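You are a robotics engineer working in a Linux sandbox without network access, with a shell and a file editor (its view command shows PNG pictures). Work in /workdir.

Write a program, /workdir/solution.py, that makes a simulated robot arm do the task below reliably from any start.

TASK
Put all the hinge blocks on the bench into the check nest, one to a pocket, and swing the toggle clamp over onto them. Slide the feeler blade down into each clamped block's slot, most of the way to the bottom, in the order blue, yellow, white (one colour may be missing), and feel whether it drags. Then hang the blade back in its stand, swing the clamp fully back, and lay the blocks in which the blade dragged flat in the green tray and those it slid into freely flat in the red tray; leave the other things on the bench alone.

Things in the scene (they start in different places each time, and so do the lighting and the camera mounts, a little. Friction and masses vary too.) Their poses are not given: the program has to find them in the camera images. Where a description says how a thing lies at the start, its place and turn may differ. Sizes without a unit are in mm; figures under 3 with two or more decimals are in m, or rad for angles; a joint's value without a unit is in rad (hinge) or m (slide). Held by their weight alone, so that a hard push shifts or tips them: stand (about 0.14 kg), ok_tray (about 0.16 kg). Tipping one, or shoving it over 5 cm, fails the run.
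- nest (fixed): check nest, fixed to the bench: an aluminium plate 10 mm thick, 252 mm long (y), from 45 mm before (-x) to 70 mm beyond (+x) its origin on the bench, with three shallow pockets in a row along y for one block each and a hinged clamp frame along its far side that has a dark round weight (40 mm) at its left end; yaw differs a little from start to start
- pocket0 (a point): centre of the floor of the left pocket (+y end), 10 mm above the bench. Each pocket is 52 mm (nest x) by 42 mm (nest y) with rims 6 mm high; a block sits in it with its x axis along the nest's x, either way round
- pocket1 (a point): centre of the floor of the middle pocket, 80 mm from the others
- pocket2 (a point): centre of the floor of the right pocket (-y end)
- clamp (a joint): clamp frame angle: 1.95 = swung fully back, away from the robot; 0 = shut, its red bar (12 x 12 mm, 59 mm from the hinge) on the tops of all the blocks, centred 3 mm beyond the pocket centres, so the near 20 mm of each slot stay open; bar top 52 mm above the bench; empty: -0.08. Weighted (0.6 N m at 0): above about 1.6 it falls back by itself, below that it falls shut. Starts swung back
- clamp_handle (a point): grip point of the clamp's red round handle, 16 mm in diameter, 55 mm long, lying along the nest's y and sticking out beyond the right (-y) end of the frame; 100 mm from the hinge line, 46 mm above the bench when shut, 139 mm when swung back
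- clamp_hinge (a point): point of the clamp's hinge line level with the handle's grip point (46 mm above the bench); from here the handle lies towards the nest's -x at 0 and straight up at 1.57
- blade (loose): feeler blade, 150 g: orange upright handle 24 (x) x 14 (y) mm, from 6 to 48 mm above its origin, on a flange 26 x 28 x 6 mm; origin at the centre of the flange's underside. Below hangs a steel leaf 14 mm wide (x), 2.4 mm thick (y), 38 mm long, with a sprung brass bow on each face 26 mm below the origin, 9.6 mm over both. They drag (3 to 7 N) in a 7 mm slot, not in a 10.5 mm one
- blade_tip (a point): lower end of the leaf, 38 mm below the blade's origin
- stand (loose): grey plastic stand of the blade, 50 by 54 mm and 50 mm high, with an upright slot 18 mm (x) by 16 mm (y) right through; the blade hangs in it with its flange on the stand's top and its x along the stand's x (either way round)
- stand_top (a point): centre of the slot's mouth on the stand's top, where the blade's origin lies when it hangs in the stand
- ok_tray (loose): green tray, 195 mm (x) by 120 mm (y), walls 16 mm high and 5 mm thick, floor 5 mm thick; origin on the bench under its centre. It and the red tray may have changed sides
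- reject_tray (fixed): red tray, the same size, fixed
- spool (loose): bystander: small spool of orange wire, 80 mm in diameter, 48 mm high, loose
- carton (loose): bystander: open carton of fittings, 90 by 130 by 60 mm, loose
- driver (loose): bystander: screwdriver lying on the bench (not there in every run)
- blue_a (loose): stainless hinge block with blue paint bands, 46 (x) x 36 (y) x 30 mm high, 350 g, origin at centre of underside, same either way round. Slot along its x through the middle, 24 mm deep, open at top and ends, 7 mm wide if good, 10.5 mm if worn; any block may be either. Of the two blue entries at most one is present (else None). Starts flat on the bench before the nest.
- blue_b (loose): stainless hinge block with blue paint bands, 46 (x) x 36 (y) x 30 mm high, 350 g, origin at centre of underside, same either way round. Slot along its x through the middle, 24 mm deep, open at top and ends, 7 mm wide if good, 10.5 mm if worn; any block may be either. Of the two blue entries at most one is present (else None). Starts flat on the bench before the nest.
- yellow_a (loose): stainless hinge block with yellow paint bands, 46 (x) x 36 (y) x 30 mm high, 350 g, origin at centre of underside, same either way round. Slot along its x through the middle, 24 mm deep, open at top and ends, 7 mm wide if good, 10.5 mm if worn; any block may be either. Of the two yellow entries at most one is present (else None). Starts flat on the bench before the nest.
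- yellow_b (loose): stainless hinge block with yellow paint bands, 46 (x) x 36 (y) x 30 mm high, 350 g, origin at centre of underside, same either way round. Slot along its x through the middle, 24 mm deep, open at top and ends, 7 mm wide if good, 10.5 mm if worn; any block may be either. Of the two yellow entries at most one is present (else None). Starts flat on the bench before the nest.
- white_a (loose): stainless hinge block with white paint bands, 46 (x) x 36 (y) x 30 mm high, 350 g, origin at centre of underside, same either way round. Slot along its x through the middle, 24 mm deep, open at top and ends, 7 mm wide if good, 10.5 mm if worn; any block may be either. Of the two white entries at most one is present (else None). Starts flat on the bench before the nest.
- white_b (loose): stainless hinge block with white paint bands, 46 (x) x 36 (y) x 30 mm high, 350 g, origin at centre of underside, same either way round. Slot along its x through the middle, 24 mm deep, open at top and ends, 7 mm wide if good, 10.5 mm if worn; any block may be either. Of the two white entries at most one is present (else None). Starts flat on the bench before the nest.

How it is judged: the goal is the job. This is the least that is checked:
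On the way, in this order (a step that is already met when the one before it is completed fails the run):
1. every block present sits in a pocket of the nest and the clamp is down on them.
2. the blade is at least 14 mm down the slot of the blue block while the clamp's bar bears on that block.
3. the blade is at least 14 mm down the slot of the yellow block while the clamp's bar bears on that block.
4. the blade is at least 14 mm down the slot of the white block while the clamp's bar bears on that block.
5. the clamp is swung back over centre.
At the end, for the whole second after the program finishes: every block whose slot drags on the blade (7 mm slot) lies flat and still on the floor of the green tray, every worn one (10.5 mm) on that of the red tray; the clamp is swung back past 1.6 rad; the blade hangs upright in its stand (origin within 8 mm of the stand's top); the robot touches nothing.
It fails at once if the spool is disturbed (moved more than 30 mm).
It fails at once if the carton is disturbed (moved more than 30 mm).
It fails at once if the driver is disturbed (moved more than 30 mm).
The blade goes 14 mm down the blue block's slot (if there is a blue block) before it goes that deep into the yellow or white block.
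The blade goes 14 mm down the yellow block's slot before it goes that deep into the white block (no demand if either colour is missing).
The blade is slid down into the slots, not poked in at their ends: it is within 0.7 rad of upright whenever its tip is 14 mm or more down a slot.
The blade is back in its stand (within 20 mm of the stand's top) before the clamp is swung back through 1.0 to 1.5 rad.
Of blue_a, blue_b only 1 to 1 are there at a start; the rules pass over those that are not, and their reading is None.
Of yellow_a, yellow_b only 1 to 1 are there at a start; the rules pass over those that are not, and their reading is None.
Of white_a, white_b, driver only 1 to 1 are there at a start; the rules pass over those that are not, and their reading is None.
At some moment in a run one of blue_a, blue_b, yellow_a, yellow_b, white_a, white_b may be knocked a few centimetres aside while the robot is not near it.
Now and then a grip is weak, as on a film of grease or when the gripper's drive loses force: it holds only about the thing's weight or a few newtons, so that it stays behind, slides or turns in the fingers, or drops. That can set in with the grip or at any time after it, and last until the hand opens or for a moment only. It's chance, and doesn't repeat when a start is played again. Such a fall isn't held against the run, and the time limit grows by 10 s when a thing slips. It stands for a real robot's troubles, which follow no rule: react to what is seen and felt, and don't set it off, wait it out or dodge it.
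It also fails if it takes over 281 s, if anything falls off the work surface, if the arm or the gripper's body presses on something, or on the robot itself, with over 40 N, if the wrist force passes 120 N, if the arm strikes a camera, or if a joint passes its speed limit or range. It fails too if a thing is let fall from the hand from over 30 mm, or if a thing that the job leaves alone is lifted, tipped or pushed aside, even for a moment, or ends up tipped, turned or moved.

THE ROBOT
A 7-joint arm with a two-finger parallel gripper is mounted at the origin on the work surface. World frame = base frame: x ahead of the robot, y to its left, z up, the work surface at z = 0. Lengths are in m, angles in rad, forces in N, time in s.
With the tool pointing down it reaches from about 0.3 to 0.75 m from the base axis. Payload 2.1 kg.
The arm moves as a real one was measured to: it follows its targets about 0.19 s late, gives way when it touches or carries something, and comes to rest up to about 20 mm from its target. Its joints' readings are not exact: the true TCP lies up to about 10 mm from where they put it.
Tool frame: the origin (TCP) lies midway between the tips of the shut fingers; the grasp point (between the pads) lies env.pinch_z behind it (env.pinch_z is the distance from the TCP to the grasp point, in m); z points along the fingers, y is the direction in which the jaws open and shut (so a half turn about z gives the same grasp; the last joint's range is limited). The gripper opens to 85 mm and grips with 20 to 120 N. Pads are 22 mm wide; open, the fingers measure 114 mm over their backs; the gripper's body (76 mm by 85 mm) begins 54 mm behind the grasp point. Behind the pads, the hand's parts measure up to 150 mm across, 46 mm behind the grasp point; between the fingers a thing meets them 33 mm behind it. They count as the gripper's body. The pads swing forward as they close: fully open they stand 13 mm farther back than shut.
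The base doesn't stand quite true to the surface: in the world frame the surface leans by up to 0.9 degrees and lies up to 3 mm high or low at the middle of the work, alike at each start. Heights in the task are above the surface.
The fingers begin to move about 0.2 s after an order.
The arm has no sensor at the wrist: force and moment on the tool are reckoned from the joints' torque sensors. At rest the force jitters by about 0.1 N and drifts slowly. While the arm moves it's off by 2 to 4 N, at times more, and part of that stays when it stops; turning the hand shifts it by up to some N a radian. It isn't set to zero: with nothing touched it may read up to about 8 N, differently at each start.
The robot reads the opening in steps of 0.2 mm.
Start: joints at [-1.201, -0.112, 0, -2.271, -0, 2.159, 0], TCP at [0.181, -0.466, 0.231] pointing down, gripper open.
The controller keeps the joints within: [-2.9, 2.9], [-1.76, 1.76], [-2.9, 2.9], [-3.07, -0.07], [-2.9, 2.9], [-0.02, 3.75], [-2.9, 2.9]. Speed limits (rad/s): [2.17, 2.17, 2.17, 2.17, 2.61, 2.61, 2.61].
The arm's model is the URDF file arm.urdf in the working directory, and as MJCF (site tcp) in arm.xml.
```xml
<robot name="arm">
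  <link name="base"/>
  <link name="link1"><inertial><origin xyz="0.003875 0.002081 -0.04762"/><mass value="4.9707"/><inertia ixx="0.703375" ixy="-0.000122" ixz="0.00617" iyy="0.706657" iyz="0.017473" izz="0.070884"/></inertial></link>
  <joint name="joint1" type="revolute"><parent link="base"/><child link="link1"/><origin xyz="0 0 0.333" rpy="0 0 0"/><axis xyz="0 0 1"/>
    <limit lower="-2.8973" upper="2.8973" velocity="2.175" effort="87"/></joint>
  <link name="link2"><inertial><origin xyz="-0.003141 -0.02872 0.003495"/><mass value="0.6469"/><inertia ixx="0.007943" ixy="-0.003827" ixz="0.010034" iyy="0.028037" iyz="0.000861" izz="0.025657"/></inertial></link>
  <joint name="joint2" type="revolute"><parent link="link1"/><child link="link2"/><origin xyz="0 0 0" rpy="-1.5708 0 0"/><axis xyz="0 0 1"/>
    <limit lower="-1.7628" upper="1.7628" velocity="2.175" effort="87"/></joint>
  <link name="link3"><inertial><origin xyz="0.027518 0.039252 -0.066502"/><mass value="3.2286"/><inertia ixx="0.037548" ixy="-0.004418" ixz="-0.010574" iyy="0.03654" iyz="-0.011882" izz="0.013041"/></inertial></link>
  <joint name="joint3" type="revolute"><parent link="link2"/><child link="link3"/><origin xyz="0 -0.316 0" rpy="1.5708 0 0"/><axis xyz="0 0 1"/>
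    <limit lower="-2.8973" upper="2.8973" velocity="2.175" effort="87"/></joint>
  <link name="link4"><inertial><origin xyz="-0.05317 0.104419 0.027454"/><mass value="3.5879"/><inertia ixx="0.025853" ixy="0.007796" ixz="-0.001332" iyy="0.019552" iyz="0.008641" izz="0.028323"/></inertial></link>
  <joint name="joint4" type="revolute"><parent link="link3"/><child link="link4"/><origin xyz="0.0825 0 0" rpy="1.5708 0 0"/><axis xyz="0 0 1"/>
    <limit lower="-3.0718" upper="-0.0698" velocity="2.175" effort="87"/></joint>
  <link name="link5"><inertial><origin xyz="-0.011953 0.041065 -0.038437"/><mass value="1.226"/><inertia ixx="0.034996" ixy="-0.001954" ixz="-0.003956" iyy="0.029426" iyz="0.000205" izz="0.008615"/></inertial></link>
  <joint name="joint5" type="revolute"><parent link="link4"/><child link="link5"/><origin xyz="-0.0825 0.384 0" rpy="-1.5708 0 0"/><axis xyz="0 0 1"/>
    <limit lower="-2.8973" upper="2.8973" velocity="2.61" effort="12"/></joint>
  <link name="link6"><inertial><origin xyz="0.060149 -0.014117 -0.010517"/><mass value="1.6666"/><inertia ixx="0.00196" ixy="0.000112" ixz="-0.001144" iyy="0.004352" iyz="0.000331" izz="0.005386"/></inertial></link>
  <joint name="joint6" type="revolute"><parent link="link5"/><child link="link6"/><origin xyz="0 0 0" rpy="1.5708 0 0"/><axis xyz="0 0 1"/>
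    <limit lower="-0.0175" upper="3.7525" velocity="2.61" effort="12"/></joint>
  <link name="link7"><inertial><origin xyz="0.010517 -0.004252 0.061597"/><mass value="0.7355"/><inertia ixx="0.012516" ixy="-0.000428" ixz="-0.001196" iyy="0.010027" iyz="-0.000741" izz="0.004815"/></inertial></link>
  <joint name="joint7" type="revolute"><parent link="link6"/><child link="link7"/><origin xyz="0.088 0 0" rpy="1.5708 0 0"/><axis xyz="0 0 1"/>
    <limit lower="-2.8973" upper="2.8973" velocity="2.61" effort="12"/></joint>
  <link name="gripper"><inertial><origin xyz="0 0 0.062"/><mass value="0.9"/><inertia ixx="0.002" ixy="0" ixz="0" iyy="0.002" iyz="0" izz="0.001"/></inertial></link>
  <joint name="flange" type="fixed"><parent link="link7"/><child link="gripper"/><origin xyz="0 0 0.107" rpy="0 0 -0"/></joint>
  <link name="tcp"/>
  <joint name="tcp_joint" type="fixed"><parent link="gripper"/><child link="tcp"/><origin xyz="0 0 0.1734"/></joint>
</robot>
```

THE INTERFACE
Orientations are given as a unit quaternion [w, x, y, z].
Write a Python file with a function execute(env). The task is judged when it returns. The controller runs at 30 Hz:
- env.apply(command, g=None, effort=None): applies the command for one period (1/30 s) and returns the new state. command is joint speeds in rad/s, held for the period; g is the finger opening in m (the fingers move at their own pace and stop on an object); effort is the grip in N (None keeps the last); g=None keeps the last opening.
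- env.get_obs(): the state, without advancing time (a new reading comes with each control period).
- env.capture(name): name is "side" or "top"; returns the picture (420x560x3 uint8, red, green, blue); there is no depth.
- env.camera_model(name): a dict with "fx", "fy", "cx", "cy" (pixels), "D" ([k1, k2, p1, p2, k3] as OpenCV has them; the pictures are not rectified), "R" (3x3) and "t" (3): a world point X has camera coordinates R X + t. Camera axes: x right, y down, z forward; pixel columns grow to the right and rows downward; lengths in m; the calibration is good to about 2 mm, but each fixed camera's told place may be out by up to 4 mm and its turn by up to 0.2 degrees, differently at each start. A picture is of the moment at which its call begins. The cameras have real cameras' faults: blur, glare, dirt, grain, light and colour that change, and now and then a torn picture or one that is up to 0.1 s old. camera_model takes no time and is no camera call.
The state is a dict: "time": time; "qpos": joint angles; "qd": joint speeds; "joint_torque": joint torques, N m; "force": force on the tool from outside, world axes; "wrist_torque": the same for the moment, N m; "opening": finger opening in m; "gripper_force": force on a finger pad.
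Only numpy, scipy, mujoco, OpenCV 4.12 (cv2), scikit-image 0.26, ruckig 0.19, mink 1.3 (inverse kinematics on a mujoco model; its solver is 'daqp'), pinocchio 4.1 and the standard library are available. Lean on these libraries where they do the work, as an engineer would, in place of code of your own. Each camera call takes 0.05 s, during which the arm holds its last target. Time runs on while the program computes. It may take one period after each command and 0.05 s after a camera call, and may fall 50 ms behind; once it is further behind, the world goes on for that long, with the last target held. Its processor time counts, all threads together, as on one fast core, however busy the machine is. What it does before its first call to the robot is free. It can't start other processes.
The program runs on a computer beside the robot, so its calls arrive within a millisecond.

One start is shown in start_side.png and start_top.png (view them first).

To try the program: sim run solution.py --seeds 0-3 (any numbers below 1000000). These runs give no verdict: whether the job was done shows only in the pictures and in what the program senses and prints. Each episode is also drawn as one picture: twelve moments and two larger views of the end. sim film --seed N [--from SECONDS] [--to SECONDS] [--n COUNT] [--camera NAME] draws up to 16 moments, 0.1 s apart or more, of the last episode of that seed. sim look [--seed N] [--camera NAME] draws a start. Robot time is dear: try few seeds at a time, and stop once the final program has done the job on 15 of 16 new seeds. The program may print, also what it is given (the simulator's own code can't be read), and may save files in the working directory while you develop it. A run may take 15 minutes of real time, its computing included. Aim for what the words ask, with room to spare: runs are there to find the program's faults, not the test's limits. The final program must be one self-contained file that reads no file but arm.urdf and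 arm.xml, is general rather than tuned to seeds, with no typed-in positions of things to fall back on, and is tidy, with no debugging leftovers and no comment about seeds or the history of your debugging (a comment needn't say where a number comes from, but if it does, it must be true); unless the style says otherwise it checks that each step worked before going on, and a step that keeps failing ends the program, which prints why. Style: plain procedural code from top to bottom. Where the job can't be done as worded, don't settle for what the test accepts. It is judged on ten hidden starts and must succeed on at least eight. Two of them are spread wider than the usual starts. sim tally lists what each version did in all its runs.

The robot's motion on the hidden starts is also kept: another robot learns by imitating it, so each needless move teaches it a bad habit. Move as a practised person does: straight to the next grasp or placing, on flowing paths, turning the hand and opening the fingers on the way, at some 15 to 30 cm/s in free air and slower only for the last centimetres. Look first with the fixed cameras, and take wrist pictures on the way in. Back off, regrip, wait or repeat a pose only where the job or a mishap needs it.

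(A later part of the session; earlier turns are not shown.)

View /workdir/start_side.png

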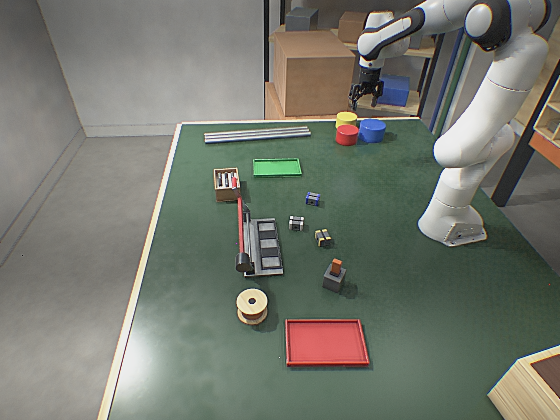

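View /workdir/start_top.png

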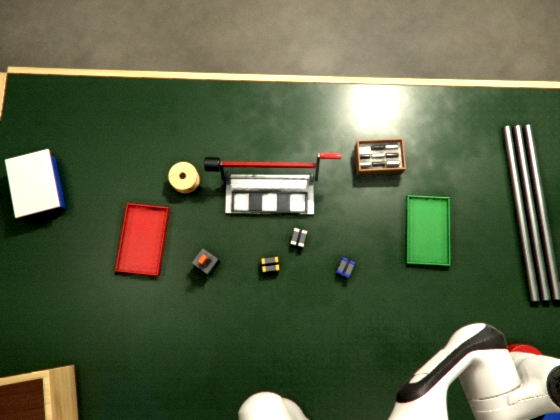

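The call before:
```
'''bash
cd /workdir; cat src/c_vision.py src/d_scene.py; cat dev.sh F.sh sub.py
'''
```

```text

# ---------------------------------------------------------------------------------- models
# A part is a list of faces (four corners, material, shade); faces of one material and shade
# have one colour in a picture. Parts are given in layers, which are painted lowest first.

CUBE = np.array([[[s, -1, -1], [s, s, -s], [s, 1, 1], [s, -s, s]] for s in (1, -1)], float)
CUBE = np.concatenate([np.roll(CUBE, k, axis=2) for k in range(3)])

BENCH_COLOUR = (55, 90, 60)
MATERIAL_COLOUR = {
    "blue": (55, 70, 210), "yellow": (245, 205, 70), "white": (240, 240, 240),
    "steel": (135, 135, 135), "slot": (25, 25, 25), "plate": (215, 215, 210), "rim": (65, 65, 65),
    "post": (50, 50, 50), "weight": (50, 50, 50), "lever": (60, 65, 60), "shaft": (190, 190, 190),
    "red": (225, 55, 50), "green": (70, 190, 85), "stand": (105, 105, 105),
    "flange": (55, 55, 60), "orange": (245, 130, 60), "leaf": (150, 150, 150)}
SHADE_LIGHT = np.array([0.6, 0.6, 0.6, 0.6, 1.0, 0.6])


def box(material, x, y, z):
    low, high = np.array([x, y, z]).T / 1000
    corners = (low + high) / 2 + CUBE * np.abs(high - low) / 2
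    return [(quad, material, shade) for shade, quad in enumerate(corners)]


def rod(material, x, y, z, radius):
    """A round bar along y."""
    angles = np.arange(14) * np.pi / 6
    a, b = (np.c_[x + radius * np.sin(angles), [end] * 14, z + radius * np.cos(angles)] / 1000
            for end in y)
    faces = [([a[i], a[i + 1], b[i + 1], b[i]], material, (4, 0, 5, 1)[(i + 1) // 3 % 4])
             for i in range(12)]
    for i in range(1, 11, 2):
        faces += [([b[0], b[i], b[i + 1], b[i + 2]], material, 2),
                  ([a[0], a[i + 2], a[i + 1], a[i]], material, 3)]
    return faces


def assemble(mark, *layers, width=None):
    """A model. `mark` is the height in mm of its plainest features, `width` its width between the
    fingers."""
    faces = [(np.array(quad), material, shade, level, centre)
             for level, layer in enumerate(layers) for part in layer
             for centre in [np.mean([face[0] for face in part], axis=(0, 1))]
             for quad, material, shade in part]
    quads, names, shades, levels, centres = zip(*faces)
    materials = sorted(set(names))
    palette = np.zeros((256, 3))
    palette[0] = BENCH_COLOUR
    for i, material in enumerate(materials):
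        palette[1 + 6 * i:7 + 6 * i] = np.outer(SHADE_LIGHT, MATERIAL_COLOUR[material])
    return SimpleNamespace(
        quads=np.array(quads), levels=np.array(levels), centres=np.array(centres),
        labels=1 + 6 * np.array([materials.index(name) for name in names]) + np.array(shades),
        materials=materials, palette=palette, mark=UP * mark / 1000, width=width, tip=0.0)


def block_layers(colour):
    cheeks, holes = [], []
    for side, inner, outer in ((1, 3, 2), (-1, 2, 3)):
        for material, x in ((colour, (-23, -13)), ("steel", (-13, 13)), (colour, (13, 23))):
            part = box(material, x, (side * 4.4, side * 18), (0, 30))
            for face, bare in ((0, "steel"), (1, "steel"), (inner, "slot")):
                part[face] = (part[face][0], bare, face)
            cheeks.append(part)
        holes.append([box("slot", (-3.5, 3.5), (side * 17, side * 18), (9, 16))[outer]])
    web = box("steel", (-23, 23), (-4.4, 4.4), (0, 6))
    web[4] = (web[4][0], "slot", 4)
    return [web] + cheeks, holes


def lying_model(layers, middle, tip, spin, width):
    """A thing spun about its upright axis, tipped over towards +x, and laid on the ground with the
    point `middle` mm up its axis above the origin."""
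    lie = Rotation.from_euler("YZ", [tip, spin]).as_matrix()
    parts = [[(np.subtract(quad, UP * middle / 1000) @ lie.T, material) for quad, material, _ in part]
             for layer in layers for part in layer]
    height = -min(quad[:, 2].min() for part in parts for quad, _ in part)
    directions = np.kron(np.eye(3), [[1], [-1]])
    model = assemble(1600 * height, [[
        (quad + height * UP, material, np.argmax(directions @ np.cross(quad[2] - quad[0], quad[3] - quad[1])))
        for quad, material in part] for part in parts], width=width)
    model.tip, model.spin, model.height, model.middle = tip, spin, height, middle / 1000
    return model


def clamp_parts(angle):
    swing = Rotation.from_euler("y", angle).as_matrix()
    parts = [box("red", (-65, -53), (-128, 128), (-6, 6)), rod("red", -100, (-189.5, -134.5), 0, 8),
             rod("weight", -59, (136, 172), 0, 20), box("lever", (-104, 6), (-134.5, -129.5), (-6, 6))]
    return [[(np.array(quad) @ swing.T + HINGE * [1, 0, 1], material, shade)
             for quad, material, shade in part] for part in parts]


def tray_model(colour):
    walls = [box(colour, (s * 92.5, s * 97.5), (-60, 60), (0, 16)) for s in (-1, 1)]
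    walls += [box(colour, (-92.5, 92.5), (s * 55, s * 60), (0, 16)) for s in (-1, 1)]
    return assemble(12, [box(colour, (-97.5, 97.5), (-60, 60), (0, 5))], walls)


def blade_layers(z):
    return ([box("flange", (-13, 13), (-14, 14), (z, z + 6))],
            [box("orange", (-12, 12), (-7, 7), (z + 6, z + 48))])


NEST_LAYERS = (
    [box("plate", (-35, 80), (-126, 126), (0, 10))],
    [box("rim", (s * 26, s * 32), (-107, 107), (10, 16)) for s in (-1, 1)]
    + [box("rim", (-26, 26), (s * a, s * b), (10, 16)) for s in (-1, 1) for a, b in ((21, 59), (101, 107))],
    [box("post", (52, 75), (s * 111, s * 123), (10, 51)) for s in (-1, 1)]
    + [rod("shaft", 62, (-111, 111), 46, 5)])
PLATE_MODEL = assemble(13, *NEST_LAYERS)
NEST_MODEL = assemble(13, *NEST_LAYERS, clamp_parts(CLAMP_BACK))
STAND_MODEL = assemble(60, [box("stand", (-25, 25), (-27, 27), (0, 50))], *blade_layers(50))
BLADE_MODEL = assemble(10, *blade_layers(0), width=0.014)
BLOCK_MODELS = {colour: assemble(27, *block_layers(colour), width=0.036) for colour in COLOURS}
LYING_BLOCKS = {colour: [lying_model(block_layers(colour), 15, *lie) for lie in (
    (np.pi / 2, 0, 0.036), (np.pi / 2, np.pi / 2, 0.046), (np.pi, 0, 0.036))] for colour in COLOURS}
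LYING_BLADES = [lying_model([[box("leaf", (-7, 7), (-1.2, 1.2), (-38, 0))], *blade_layers(0)], 27, *lie)
                for lie in ((np.pi / 2 + 0.02, 0, 0.014), (np.pi / 2 + 0.165, np.pi / 2, 0.024))]
TRAY_MODELS = {colour: tray_model(colour) for colour in ("green", "red")}

# ---------------------------------------------------------------------------------- pictures

BLUR = {"top": 1.0, "side": 0.55}


def project(camera, points):
    local = np.asarray(points) @ camera["R"].T + camera["t"]
    x, y = local[..., 0] / local[..., 2], local[..., 1] / local[..., 2]
    k1, k2, p1, p2, k3 = camera["D"]
    r2 = x * x + y * y
    radial = 1 + r2 * (k1 + r2 * (k2 + r2 * k3))
    u = x * radial + 2 * p1 * x * y + p2 * (r2 + 2 * x * x)
    v = y * radial + 2 * p2 * x * y + p1 * (r2 + 2 * y * y)
    return np.stack([camera["fx"] * u + camera["cx"], camera["fy"] * v + camera["cy"]], axis=-1)


def eye(camera):
    return -camera["R"].T @ camera["t"]


def unproject(camera, pixels, z):
    """The points at height z that are seen at these pixels."""
    matrix = np.array([[camera["fx"], 0, camera["cx"]], [0, camera["fy"], camera["cy"]], [0, 0, 1]])
    flat = cv2.undistortPoints(np.reshape(pixels, (-1, 1, 2)).astype(float), matrix, camera["D"])[:, 0]
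    rays = np.c_[flat, np.ones(len(flat))] @ camera["R"]
    return eye(camera) + rays * ((z - eye(camera)[2]) / rays[:, 2])[:, None]


def photograph(robot, name, frames=1):
    """A smoothed picture; the median of several frames is free of torn ones."""
    stack = np.sort([robot.env.capture(name) for _ in range(frames)], axis=0)
    return cv2.GaussianBlur(stack[frames // 2].astype(np.float32), (0, 0), 0.6)


def window(camera, points, margin):
    """Corner and size, in pixels, of the part of the picture that holds the points."""
    pixels = project(camera, points).reshape(-1, 2)
    limit = np.array([560, 420])
    low = np.clip(np.floor(pixels.min(axis=0)) - margin, 0, limit - 2).astype(int)
    high = np.clip(np.ceil(pixels.max(axis=0)) + margin + 1, low + 2, limit).astype(int)
    return low, high - low


def crop(picture, corner, size):
    return picture[corner[1]:corner[1] + size[1], corner[0]:corner[0] + size[0]]


def draw_labels(camera, model, place, corner, size, fine):
    """The model as a picture of face labels, with `fine` samples to a pixel each way."""
    quads, viewpoint = to_bench(place, model.quads), eye(camera)
    normals = np.cross(quads[:, 2] - quads[:, 0], quads[:, 3] - quads[:, 1])
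    shown = np.flatnonzero(((viewpoint - quads[:, 0]) * normals).sum(axis=1) > 0)
    distance = np.linalg.norm(to_bench(place, model.centres[shown]) - viewpoint, axis=1)
    shown = shown[np.argsort(model.levels[shown] - distance, kind="stable")]
    polygons = np.rint(((project(camera, quads[shown]) - corner + 0.5) * fine - 0.5) * 16)
    labels = np.zeros(size[::-1] * fine, np.uint8)
    for polygon, label in zip(polygons.astype(np.int32), model.labels[shown].tolist()):
        cv2.fillConvexPoly(labels, polygon, label, cv2.LINE_8, 4)
    return labels


def draw(camera, model, place, corner, size, fine, palette):
    """The model as the camera would see it, and as a fourth channel the share of background."""
    labels = draw_labels(camera, model, place, corner, size, fine)
    table = np.c_[palette.clip(0, 255), 255 * (np.arange(256) == 0)].astype(np.uint8)
    small = cv2.resize(cv2.LUT(cv2.merge([labels] * 4), table[:, None]), tuple(size), interpolation=cv2.INTER_AREA)
    small = cv2.GaussianBlur(small.astype(np.float32), (0, 0), BLUR[camera["name"]])
    return small[..., :3], small[..., 3:] / 255


def search(picture, camera, model, centre, reach, yaws, count=1, on_bench=True):
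    """The places within `reach` (x, y) of `centre` that look most like the model, best first. The
    model's surroundings count only if it is known to stand on the bare bench."""
    mark = project(camera, centre + model.mark)
    corners = centre + model.mark + np.array([[-1, -1, 0], [-1, 1, 0], [1, -1, 0], [1, 1, 0]]) * [*reach, 0]
    corner, size = window(camera, corners, 0)
    pad = 100
    padded = cv2.copyMakeBorder(picture, pad, pad, pad, pad, cv2.BORDER_REFLECT)
    scores = []
    for yaw in yaws:
        place = np.r_[centre, yaw]
        low, extent = window(camera, to_bench(place, model.quads), 1)
        template, outside = draw(camera, model, place, low, extent, 3, model.palette)
        area = crop(padded, corner + low - np.rint(mark).astype(int) + pad, size + extent - 1)
        mask = None if on_bench else np.uint8(outside < 0.25)
        score = cv2.matchTemplate(area, np.ascontiguousarray(template), cv2.TM_CCOEFF_NORMED, mask=mask)
        scores.append(np.where(np.abs(score) <= 1, score, 0))
    best, found = np.max(scores, axis=0), []
    for _ in range(count):
        row, column = np.unravel_index(best.argmax(), best.shape)
        pixel = corner + [column, row] + mark - np.rint(mark)
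        position = unproject(camera, pixel, centre[2] + model.mark[2])[0] - model.mark
        found.append(np.r_[position, yaws[np.argmax([score[row, column] for score in scores])]])
        cv2.circle(best, (int(column), int(row)), 10, -1, -1)
    return found


def refine(picture, camera, model, place, backdrop=None):
    """Fit a model's x, y and yaw to a picture. The colours of its faces and of the background are
    solved for as well, so the light does not matter; `backdrop` is a picture without the thing.
    Returns the place, the share of the contrast that the model explains, its likeness to the usual
    colours, and the colours found."""
    place = np.array(place, float)
    corner, size = window(camera, to_bench(place, model.quads), 6)
    radius = np.abs(model.quads[..., :2]).max()
    fine = 5 if radius < 0.05 else 3
    nudges = 0.0013 * np.array([[1, 0, 0, 0], [0, 1, 0, 0], [0, 0, 0, 1 / radius]])
    seen = crop(picture, corner, size).reshape(-1, 3)
    count = 1 + 6 * len(model.materials)
    rows, columns = np.indices(size[::-1] * fine) // fine
    bins = (rows * size[0] + columns) * count
    ground = np.c_[np.ones(len(seen)), np.indices(size[::-1]).reshape(2, -1).T / size[::-1] * 2 - 1]
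    if backdrop is not None:
        ground = np.c_[ground, crop(backdrop, corner, size).mean(axis=2).ravel() / 100]
    weights = np.ones(len(seen))

    for _ in range(8):
        labels = draw_labels(camera, model, place, corner, size, fine)
        cover = np.bincount((bins + labels).ravel(), minlength=len(seen) * count)
        cover = cover.reshape(size[1], size[0], count).astype(np.float32) / fine ** 2
        near = cv2.dilate(np.uint8(cover[..., 0] < 0.9), np.ones((5, 5), np.uint8)).ravel() > 0
        if near.sum() < 30:
            return SimpleNamespace(place=place, explained=0.0, likeness=0.0, colours=model.palette)
        used = 1 + np.flatnonzero(cover[..., 1:].sum(axis=(0, 1)))
        cover = cv2.GaussianBlur(cover[..., used], (0, 0), BLUR[camera["name"]]).reshape(len(seen), -1)[near]
        outside = 1 - cover.sum(axis=1, keepdims=True)

        # Colours by weighted least squares; the faces of one material are drawn together a little.
        basis, weight, faces = np.c_[cover, outside * ground[near]], weights[near, None], len(used)
        kin = (used[:, None] + 5) // 6 == (np.arange(count) + 5) // 6
        kin_mean = kin / np.maximum(kin.sum(axis=0), 1)
        prior = 1e-3 * np.eye(basis.shape[1])
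        prior[:faces, :faces] += 0.1 * (np.eye(faces) - kin_mean[:, used])
        solver = np.linalg.solve(basis.T @ (basis * weight) + prior, (basis * weight).T)
        solved = solver @ seen[near]
        colours = np.zeros((256, 3))
        colours[:count] = kin_mean.T @ solved[:faces]
        colours[used] = solved[:faces]
        behind = ground[near] @ solved[faces:]
        residual = seen[near] - basis @ solved
        misfit = (residual ** 2).sum(axis=1)
        noise = np.median(misfit) + 1e-3
        weights[near] = 1 / (1 + misfit / (5 * noise))

        # A Gauss-Newton step of the place.
        gradients = []
        for nudge in nudges:
            views = [draw(camera, model, place + s * nudge, corner, size, fine, colours) for s in (1, -1)]
            plus, minus = (rgb.reshape(-1, 3)[near] + share.reshape(-1, 1)[near] * behind for rgb, share in views)
            gradient = (plus - minus) / 2
            gradients.append((gradient - basis @ (solver @ gradient)).ravel())
        gradients = np.array(gradients)
        weighted = gradients * np.repeat(weights[near], 3)
        change = np.linalg.solve(weighted @ gradients.T + 0.05 * noise * np.eye(3), weighted @ residual.ravel())
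        place += change.clip(-2.5, 2.5) @ nudges
        if np.abs(change).max() < 0.1:
            break

    usual = cover @ model.palette[used] + outside * BENCH_COLOUR
    if backdrop is None:
        compared, without = slice(None), seen[near].mean(axis=0)
    else:
        compared = outside[:, 0] < 0.2
        without = ground[near] @ np.linalg.lstsq(ground[near], seen[near], rcond=None)[0]
    actual, usual = (part[compared] - part[compared].mean(axis=0) for part in (seen[near], usual))
    return SimpleNamespace(
        place=place, colours=colours,
        explained=1 - misfit @ weights[near] / (((seen[near] - without) ** 2).sum(axis=1) @ weights[near] + 1e-6),
        likeness=(actual * usual).sum() / (np.linalg.norm(actual) * np.linalg.norm(usual) + 1e-6))


def refine_near(picture, camera, model, place, reach=0.012):
    start = search(picture, camera, model, place[:3], (reach, reach), [place[3]])[0]
    return refine(picture, camera, model, start)


# ---------------------------------------------------------------------------------- cameras and arm

def cap_rim(q):
    """Points round the edge of the dark cap on the wrist."""
    forward(q)
    angles = np.arange(60) * np.pi / 30
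    rim = np.c_[CAP[5] * np.cos(angles), np.zeros(60), CAP[6] * np.sin(angles)]
    rim = CAP[:3] + Rotation.from_rotvec([CAP[4], 0, CAP[3]]).apply(rim)
    return ARM_DATA.xpos[6] + rim @ ARM_DATA.xmat[6].reshape(3, 3).T


def find_cap(picture, camera, rim):
    """How many pixels the cap lies from where the camera model puts it; None if it is unclear."""
    pixels = project(camera, rim)
    tangents = np.roll(pixels, 1, axis=0) - np.roll(pixels, -1, axis=0)
    normals = tangents[:, ::-1] * [1, -1] / np.linalg.norm(tangents, axis=1)[:, None]
    normals *= np.sign((normals * (pixels - pixels.mean(axis=0))).sum())
    if camera["name"] == "side":
        pixels, normals = pixels[normals[:, 1] > -0.1], normals[normals[:, 1] > -0.1]
    grey = picture.min(axis=2)

    def sample(at):
        return map_coordinates(grey, [at[..., 1], at[..., 0]], order=1, mode="nearest")

    shifts = np.mgrid[-6:6.1:0.5, -6:6.1:0.5].reshape(2, -1).T[:, None]
    shift = shifts[(sample(pixels + normals + shifts) - sample(pixels - normals + shifts)).sum(axis=1).argmax(), 0]
    steps = np.arange(-2.5, 2.51, 0.25)
    across = sample((pixels + shift)[:, None] + normals[:, None] * steps[:, None])
    edge = np.diff(across, axis=1).clip(0) ** 2
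    offsets = edge @ (steps[1:] - 0.125) / (edge.sum(axis=1) + 1e-9) + CAP_BLOOM[camera["name"]]
    contrast = across[:, -1] - across[:, 0]
    sharp = contrast > max(0.6 * np.percentile(contrast, 80), 20)
    if sharp.sum() < 18:
        return None
    fit = least_squares(lambda x: np.r_[normals[sharp] @ x[:2] + x[2] - offsets[sharp], 4 * x[2]],
                        np.zeros(3), loss="soft_l1", f_scale=0.3)
    return shift + fit.x[:2] if np.median(np.abs(fit.fun)) < 0.4 else None


def moved_camera(camera, error):
    twist = cv2.Rodrigues(error[3:])[0]
    return dict(camera, R=twist @ camera["R"], t=twist @ (camera["t"] + error[:3]))


def correct_cameras(robot, scene):
    """Shift and turn both cameras so that they agree with each other and with the arm."""
    doubt = np.tile([0.0022] * 3 + [0.0017] * 3, 2)
    top_pixels, side_pixels, heights = (np.array(column) for column in zip(*robot.tie_points))

    def cameras_for(x):
        return {name: moved_camera(robot.told[name], error)
                for name, error in zip(("top", "side"), (x * doubt).reshape(2, 6))}

    def residuals(x):
        cameras = cameras_for(x)
        tied = project(cameras["side"], unproject(cameras["top"], top_pixels, heights)) - side_pixels
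        misses = [tied.ravel() / 0.25]
        for name, noise in (("top", 0.2), ("side", 0.3)):
            sightings = [sighting[1:] for sighting in robot.cap_sightings if sighting[0] == name]
            if sightings:
                points, pixels = zip(*sightings)
                misses.append((project(cameras[name], points) - pixels).ravel() / noise)
        return np.r_[2 * np.arcsinh(np.concatenate(misses) / 2), x]

    robot.cameras = cameras_for(least_squares(residuals, np.zeros(12), xtol=1e-3, ftol=1e-3).x)
    for thing in [scene.nest, scene.stand, scene.blade, *scene.trays.values(), *scene.blocks]:
        if thing.pixel is not None:
            height = thing.place[2] + thing.model.mark[2]
            thing.place[:2] = unproject(robot.cameras["top"], thing.pixel, height)[0, :2]


def sight_cap(robot, scene):
    """With the arm at rest, photograph its wrist and correct the cameras. Returns the pictures."""
    rim, pictures = cap_rim(robot.obs["qpos"]), {}
    for name, camera in robot.cameras.items():
        pictures[name] = photograph(robot, name)
        shift = find_cap(pictures[name], camera, rim)
        if shift is not None:
            robot.cap_sightings.append((name, rim.mean(axis=0), project(camera, rim.mean(axis=0)) + shift))
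    correct_cameras(robot, scene)
    return pictures


def in_view(camera, q, point, margin):
    """Whether the arm, at the joint angles q, leaves a point and a margin round it in sight."""
    tcp, axes, _ = forward(q)
    joints = [ARM_DATA.xpos[k] for k in (2, 4, 5, 7)]
    joints += [joints[-1] - 0.04 * axes[:, 2], tcp - 0.17 * axes[:, 2], tcp - 0.05 * axes[:, 2], tcp]
    radii = (0.11, 0.11, 0.085, 0.05, 0.06, 0.06, 0.03)
    ray = (eye(camera) - point) / np.linalg.norm(eye(camera) - point)
    for a, b, radius in zip(joints, joints[1:], radii):
        spine = np.linspace(a, b, 8) - point
        along = (spine @ ray).clip(0)
        if np.linalg.norm(spine - np.outer(along, ray), axis=1).min() < radius + margin:
            return False
    return True


# ---------------------------------------------------------------------------------- the scene

def seen_at(robot, thing, place):
    """Note a place found in the top picture, so that it follows later corrections of that camera."""
    thing.place = place
    thing.pixel = project(robot.cameras["top"], place[:3] + thing.model.mark)
    return thing


def put_at(thing, place):
    """Note a place known from the hand's own pose."""
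    thing.place, thing.pixel = np.array(place), None


def blueness(fit, model, colour):
    """How much bluer (or yellower, below zero) a block's paint is than its steel."""
    paint, steel = (fit.colours[5 + 6 * model.materials.index(name)].clip(1) for name in (colour, "steel"))
    return (paint[2] - paint[0]) / (paint[2] + paint[0]) - (steel[2] - steel[0]) / (steel[2] + steel[0])


def without_blocks(picture, camera, blocks):
    mask = np.zeros(picture.shape[:2], np.uint8)
    for block in blocks:
        corners = np.rint(project(camera, to_bench(block.place, block.model.quads))).astype(np.int32)
        cv2.fillConvexPoly(mask, cv2.convexHull(corners.reshape(-1, 2)), 1)
    mask = cv2.dilate(mask, np.ones((9, 9), np.uint8))
    return cv2.inpaint(picture.astype(np.uint8), mask, 2, cv2.INPAINT_TELEA).astype(np.float32)


def survey(robot):
    """Find the nest, the trays, the stand and the blocks in both cameras."""
    top, side = robot.cameras["top"], robot.cameras["side"]
    above, aside = photograph(robot, "top", 3), photograph(robot, "side", 3)
    middle = np.array([0.52, 0.0, 0.0])

    def tie(model, top_fit, side_fit, spots=(0,)):
        if side_fit.explained > 0.78:
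            for y in spots:
                a, b = (to_bench(fit.place, model.mark + [0, y, 0]) for fit in (top_fit, side_fit))
                robot.tie_points.append((project(top, a), project(side, b), a[2]))

    def found(name, model, fit, **facts):
        if fit.likeness < 0.45:
            raise RuntimeError(f"the {name} was not found")
        return seen_at(robot, SimpleNamespace(name=name, model=model, lost=False, **facts), fit.place)

    guess = search(above, top, PLATE_MODEL, middle, (0.22, 0.3), np.linspace(-0.54, 0.54, 13))[0]
    fit = refine(above, top, NEST_MODEL, refine_near(above, top, PLATE_MODEL, guess, 0.02).place)
    nest = found("nest", NEST_MODEL, fit)
    fit = refine(above, top, PLATE_MODEL, fit.place)
    tie(PLATE_MODEL, fit, refine_near(aside, side, PLATE_MODEL, fit.place), (-0.08, 0.08))

    trays = {}
    for colour, model in TRAY_MODELS.items():
        guess = search(above, top, model, middle, (0.27, 0.6), np.linspace(-0.6, 0.6, 7))[0]
        trays[colour] = found(f"{colour} tray", model, refine(above, top, model, guess))

    def on_open_bench(place):
        return side_gap((nest.place, (-0.035, 0.15), (-0.126, 0.126), 0), place[:3]) > 0.01

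    fits = []
    for guess in search(above, top, STAND_MODEL, middle, (0.25, 0.45), np.arange(6) * np.pi / 6, 5):
        if on_open_bench(guess):
            guess = search(above, top, STAND_MODEL, guess[:3], (0.02, 0.02), np.arange(18) * np.pi / 18)[0]
            fit = refine(above, top, STAND_MODEL, guess)
            fits.append((fit, refine_near(aside, side, STAND_MODEL, fit.place)))
            if min(fit.likeness, fits[-1][1].likeness) > 0.55:
                break
    if not fits:
        raise RuntimeError("the stand was not found")
    fit, side_fit = max(fits, key=lambda pair: sum(f.likeness + f.explained for f in pair))
    stand = found("stand", STAND_MODEL, fit)
    tie(STAND_MODEL, fit, side_fit)
    blade = SimpleNamespace(name="blade", model=BLADE_MODEL, length=0.016,
                            below=BLADE_LENGTH, weight=BLADE_WEIGHT, lost=False)
    seen_at(robot, blade, stand.place + [0, 0, STAND_TOP, 0])

    candidates = []
    for colour, count in (("blue", 1), ("white", 7)):
        model = BLOCK_MODELS[colour]
        for guess in search(above, top, model, middle, (0.25, 0.45), np.arange(12) * np.pi / 12, count):
            taken = [stand.place] + [candidate[1].place for candidate in candidates]
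            if len(candidates) == 3 or not on_open_bench(guess) or min(distance(guess, p) for p in taken) < 0.03:
                continue
            fit = refine(above, top, model, guess)
            if fit.explained > 0.82 and fit.likeness > 0.56:
                side_fit = refine_near(aside, side, model, fit.place)
                if side_fit.explained + side_fit.likeness > 1.05 or fit.likeness > 0.8:
                    candidates.append((blueness(fit, model, colour) + blueness(side_fit, model, colour), fit))
                    tie(model, fit, side_fit)
    if len(candidates) < 2:
        raise RuntimeError("fewer than two blocks were found")
    candidates.sort(key=lambda candidate: candidate[0])
    if len(candidates) == 3:
        colours = ("yellow", "white", "blue")
    elif candidates[1][0] < 0.15:
        colours = ("yellow", "white")
    else:
        colours = ("yellow" if candidates[0][0] < -0.13 else "white", "blue")
    blocks = [found(f"{colour} block", BLOCK_MODELS[colour], fit, colour=colour,
                    length=0.046, below=0.0, weight=BLOCK_WEIGHT, drags=None, misses=0)
              for colour, (_, fit) in zip(colours, candidates)]
    blocks.sort(key=lambda block: COLOURS.index(block.colour))
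    if not robot.tie_points:
        raise RuntimeError("the side camera shows none of the things")

    scene = SimpleNamespace(nest=nest, trays=trays, stand=stand, blade=blade, blocks=blocks,
                            clamp_shut=False, clamp_unsure=False, clamp_proud=False)
    scene.backdrops = {"top": without_blocks(above, top, blocks), "side": without_blocks(aside, side, blocks)}
    correct_cameras(robot, scene)
    return scene

#!/bin/bash
# usage: dev.sh "seeds" task.py [extra.py]
for s in $1; do ( (cat src/a_head.py src/b_motion.py src/c_vision.py src/d_scene.py $2 src/hook.py $3; echo "SEED=$s") > dev_$s.py; sim run dev_$s.py --seeds $s > /tmp/out_$s.txt 2>&1; rm dev_$s.py ); cat /tmp/out_$s.txt | grep -v '^1 run'; done
python3 mkfault.py $2 > /tmp/f.py; ./dev.sh $1 src/e_task.py /tmp/f.py | grep -v 'in place\|redness\|the blade [ds][rl]\|printed\|blocks found' | cut -c1-200 | head -60
def sub(f,a,b):
    f='src/'+f+'.py'; s=open(f).read(); assert s.count(a)==1,(s.count(a),a); open(f,'w').write(s.replace(a,b))
def between(f,a,b,new):
    f='src/'+f+'.py'; s=open(f).read(); i=s.index(a); j=s.index(b,i) if b else len(s); open(f,'w').write(s[:i]+new+s[j:])
```

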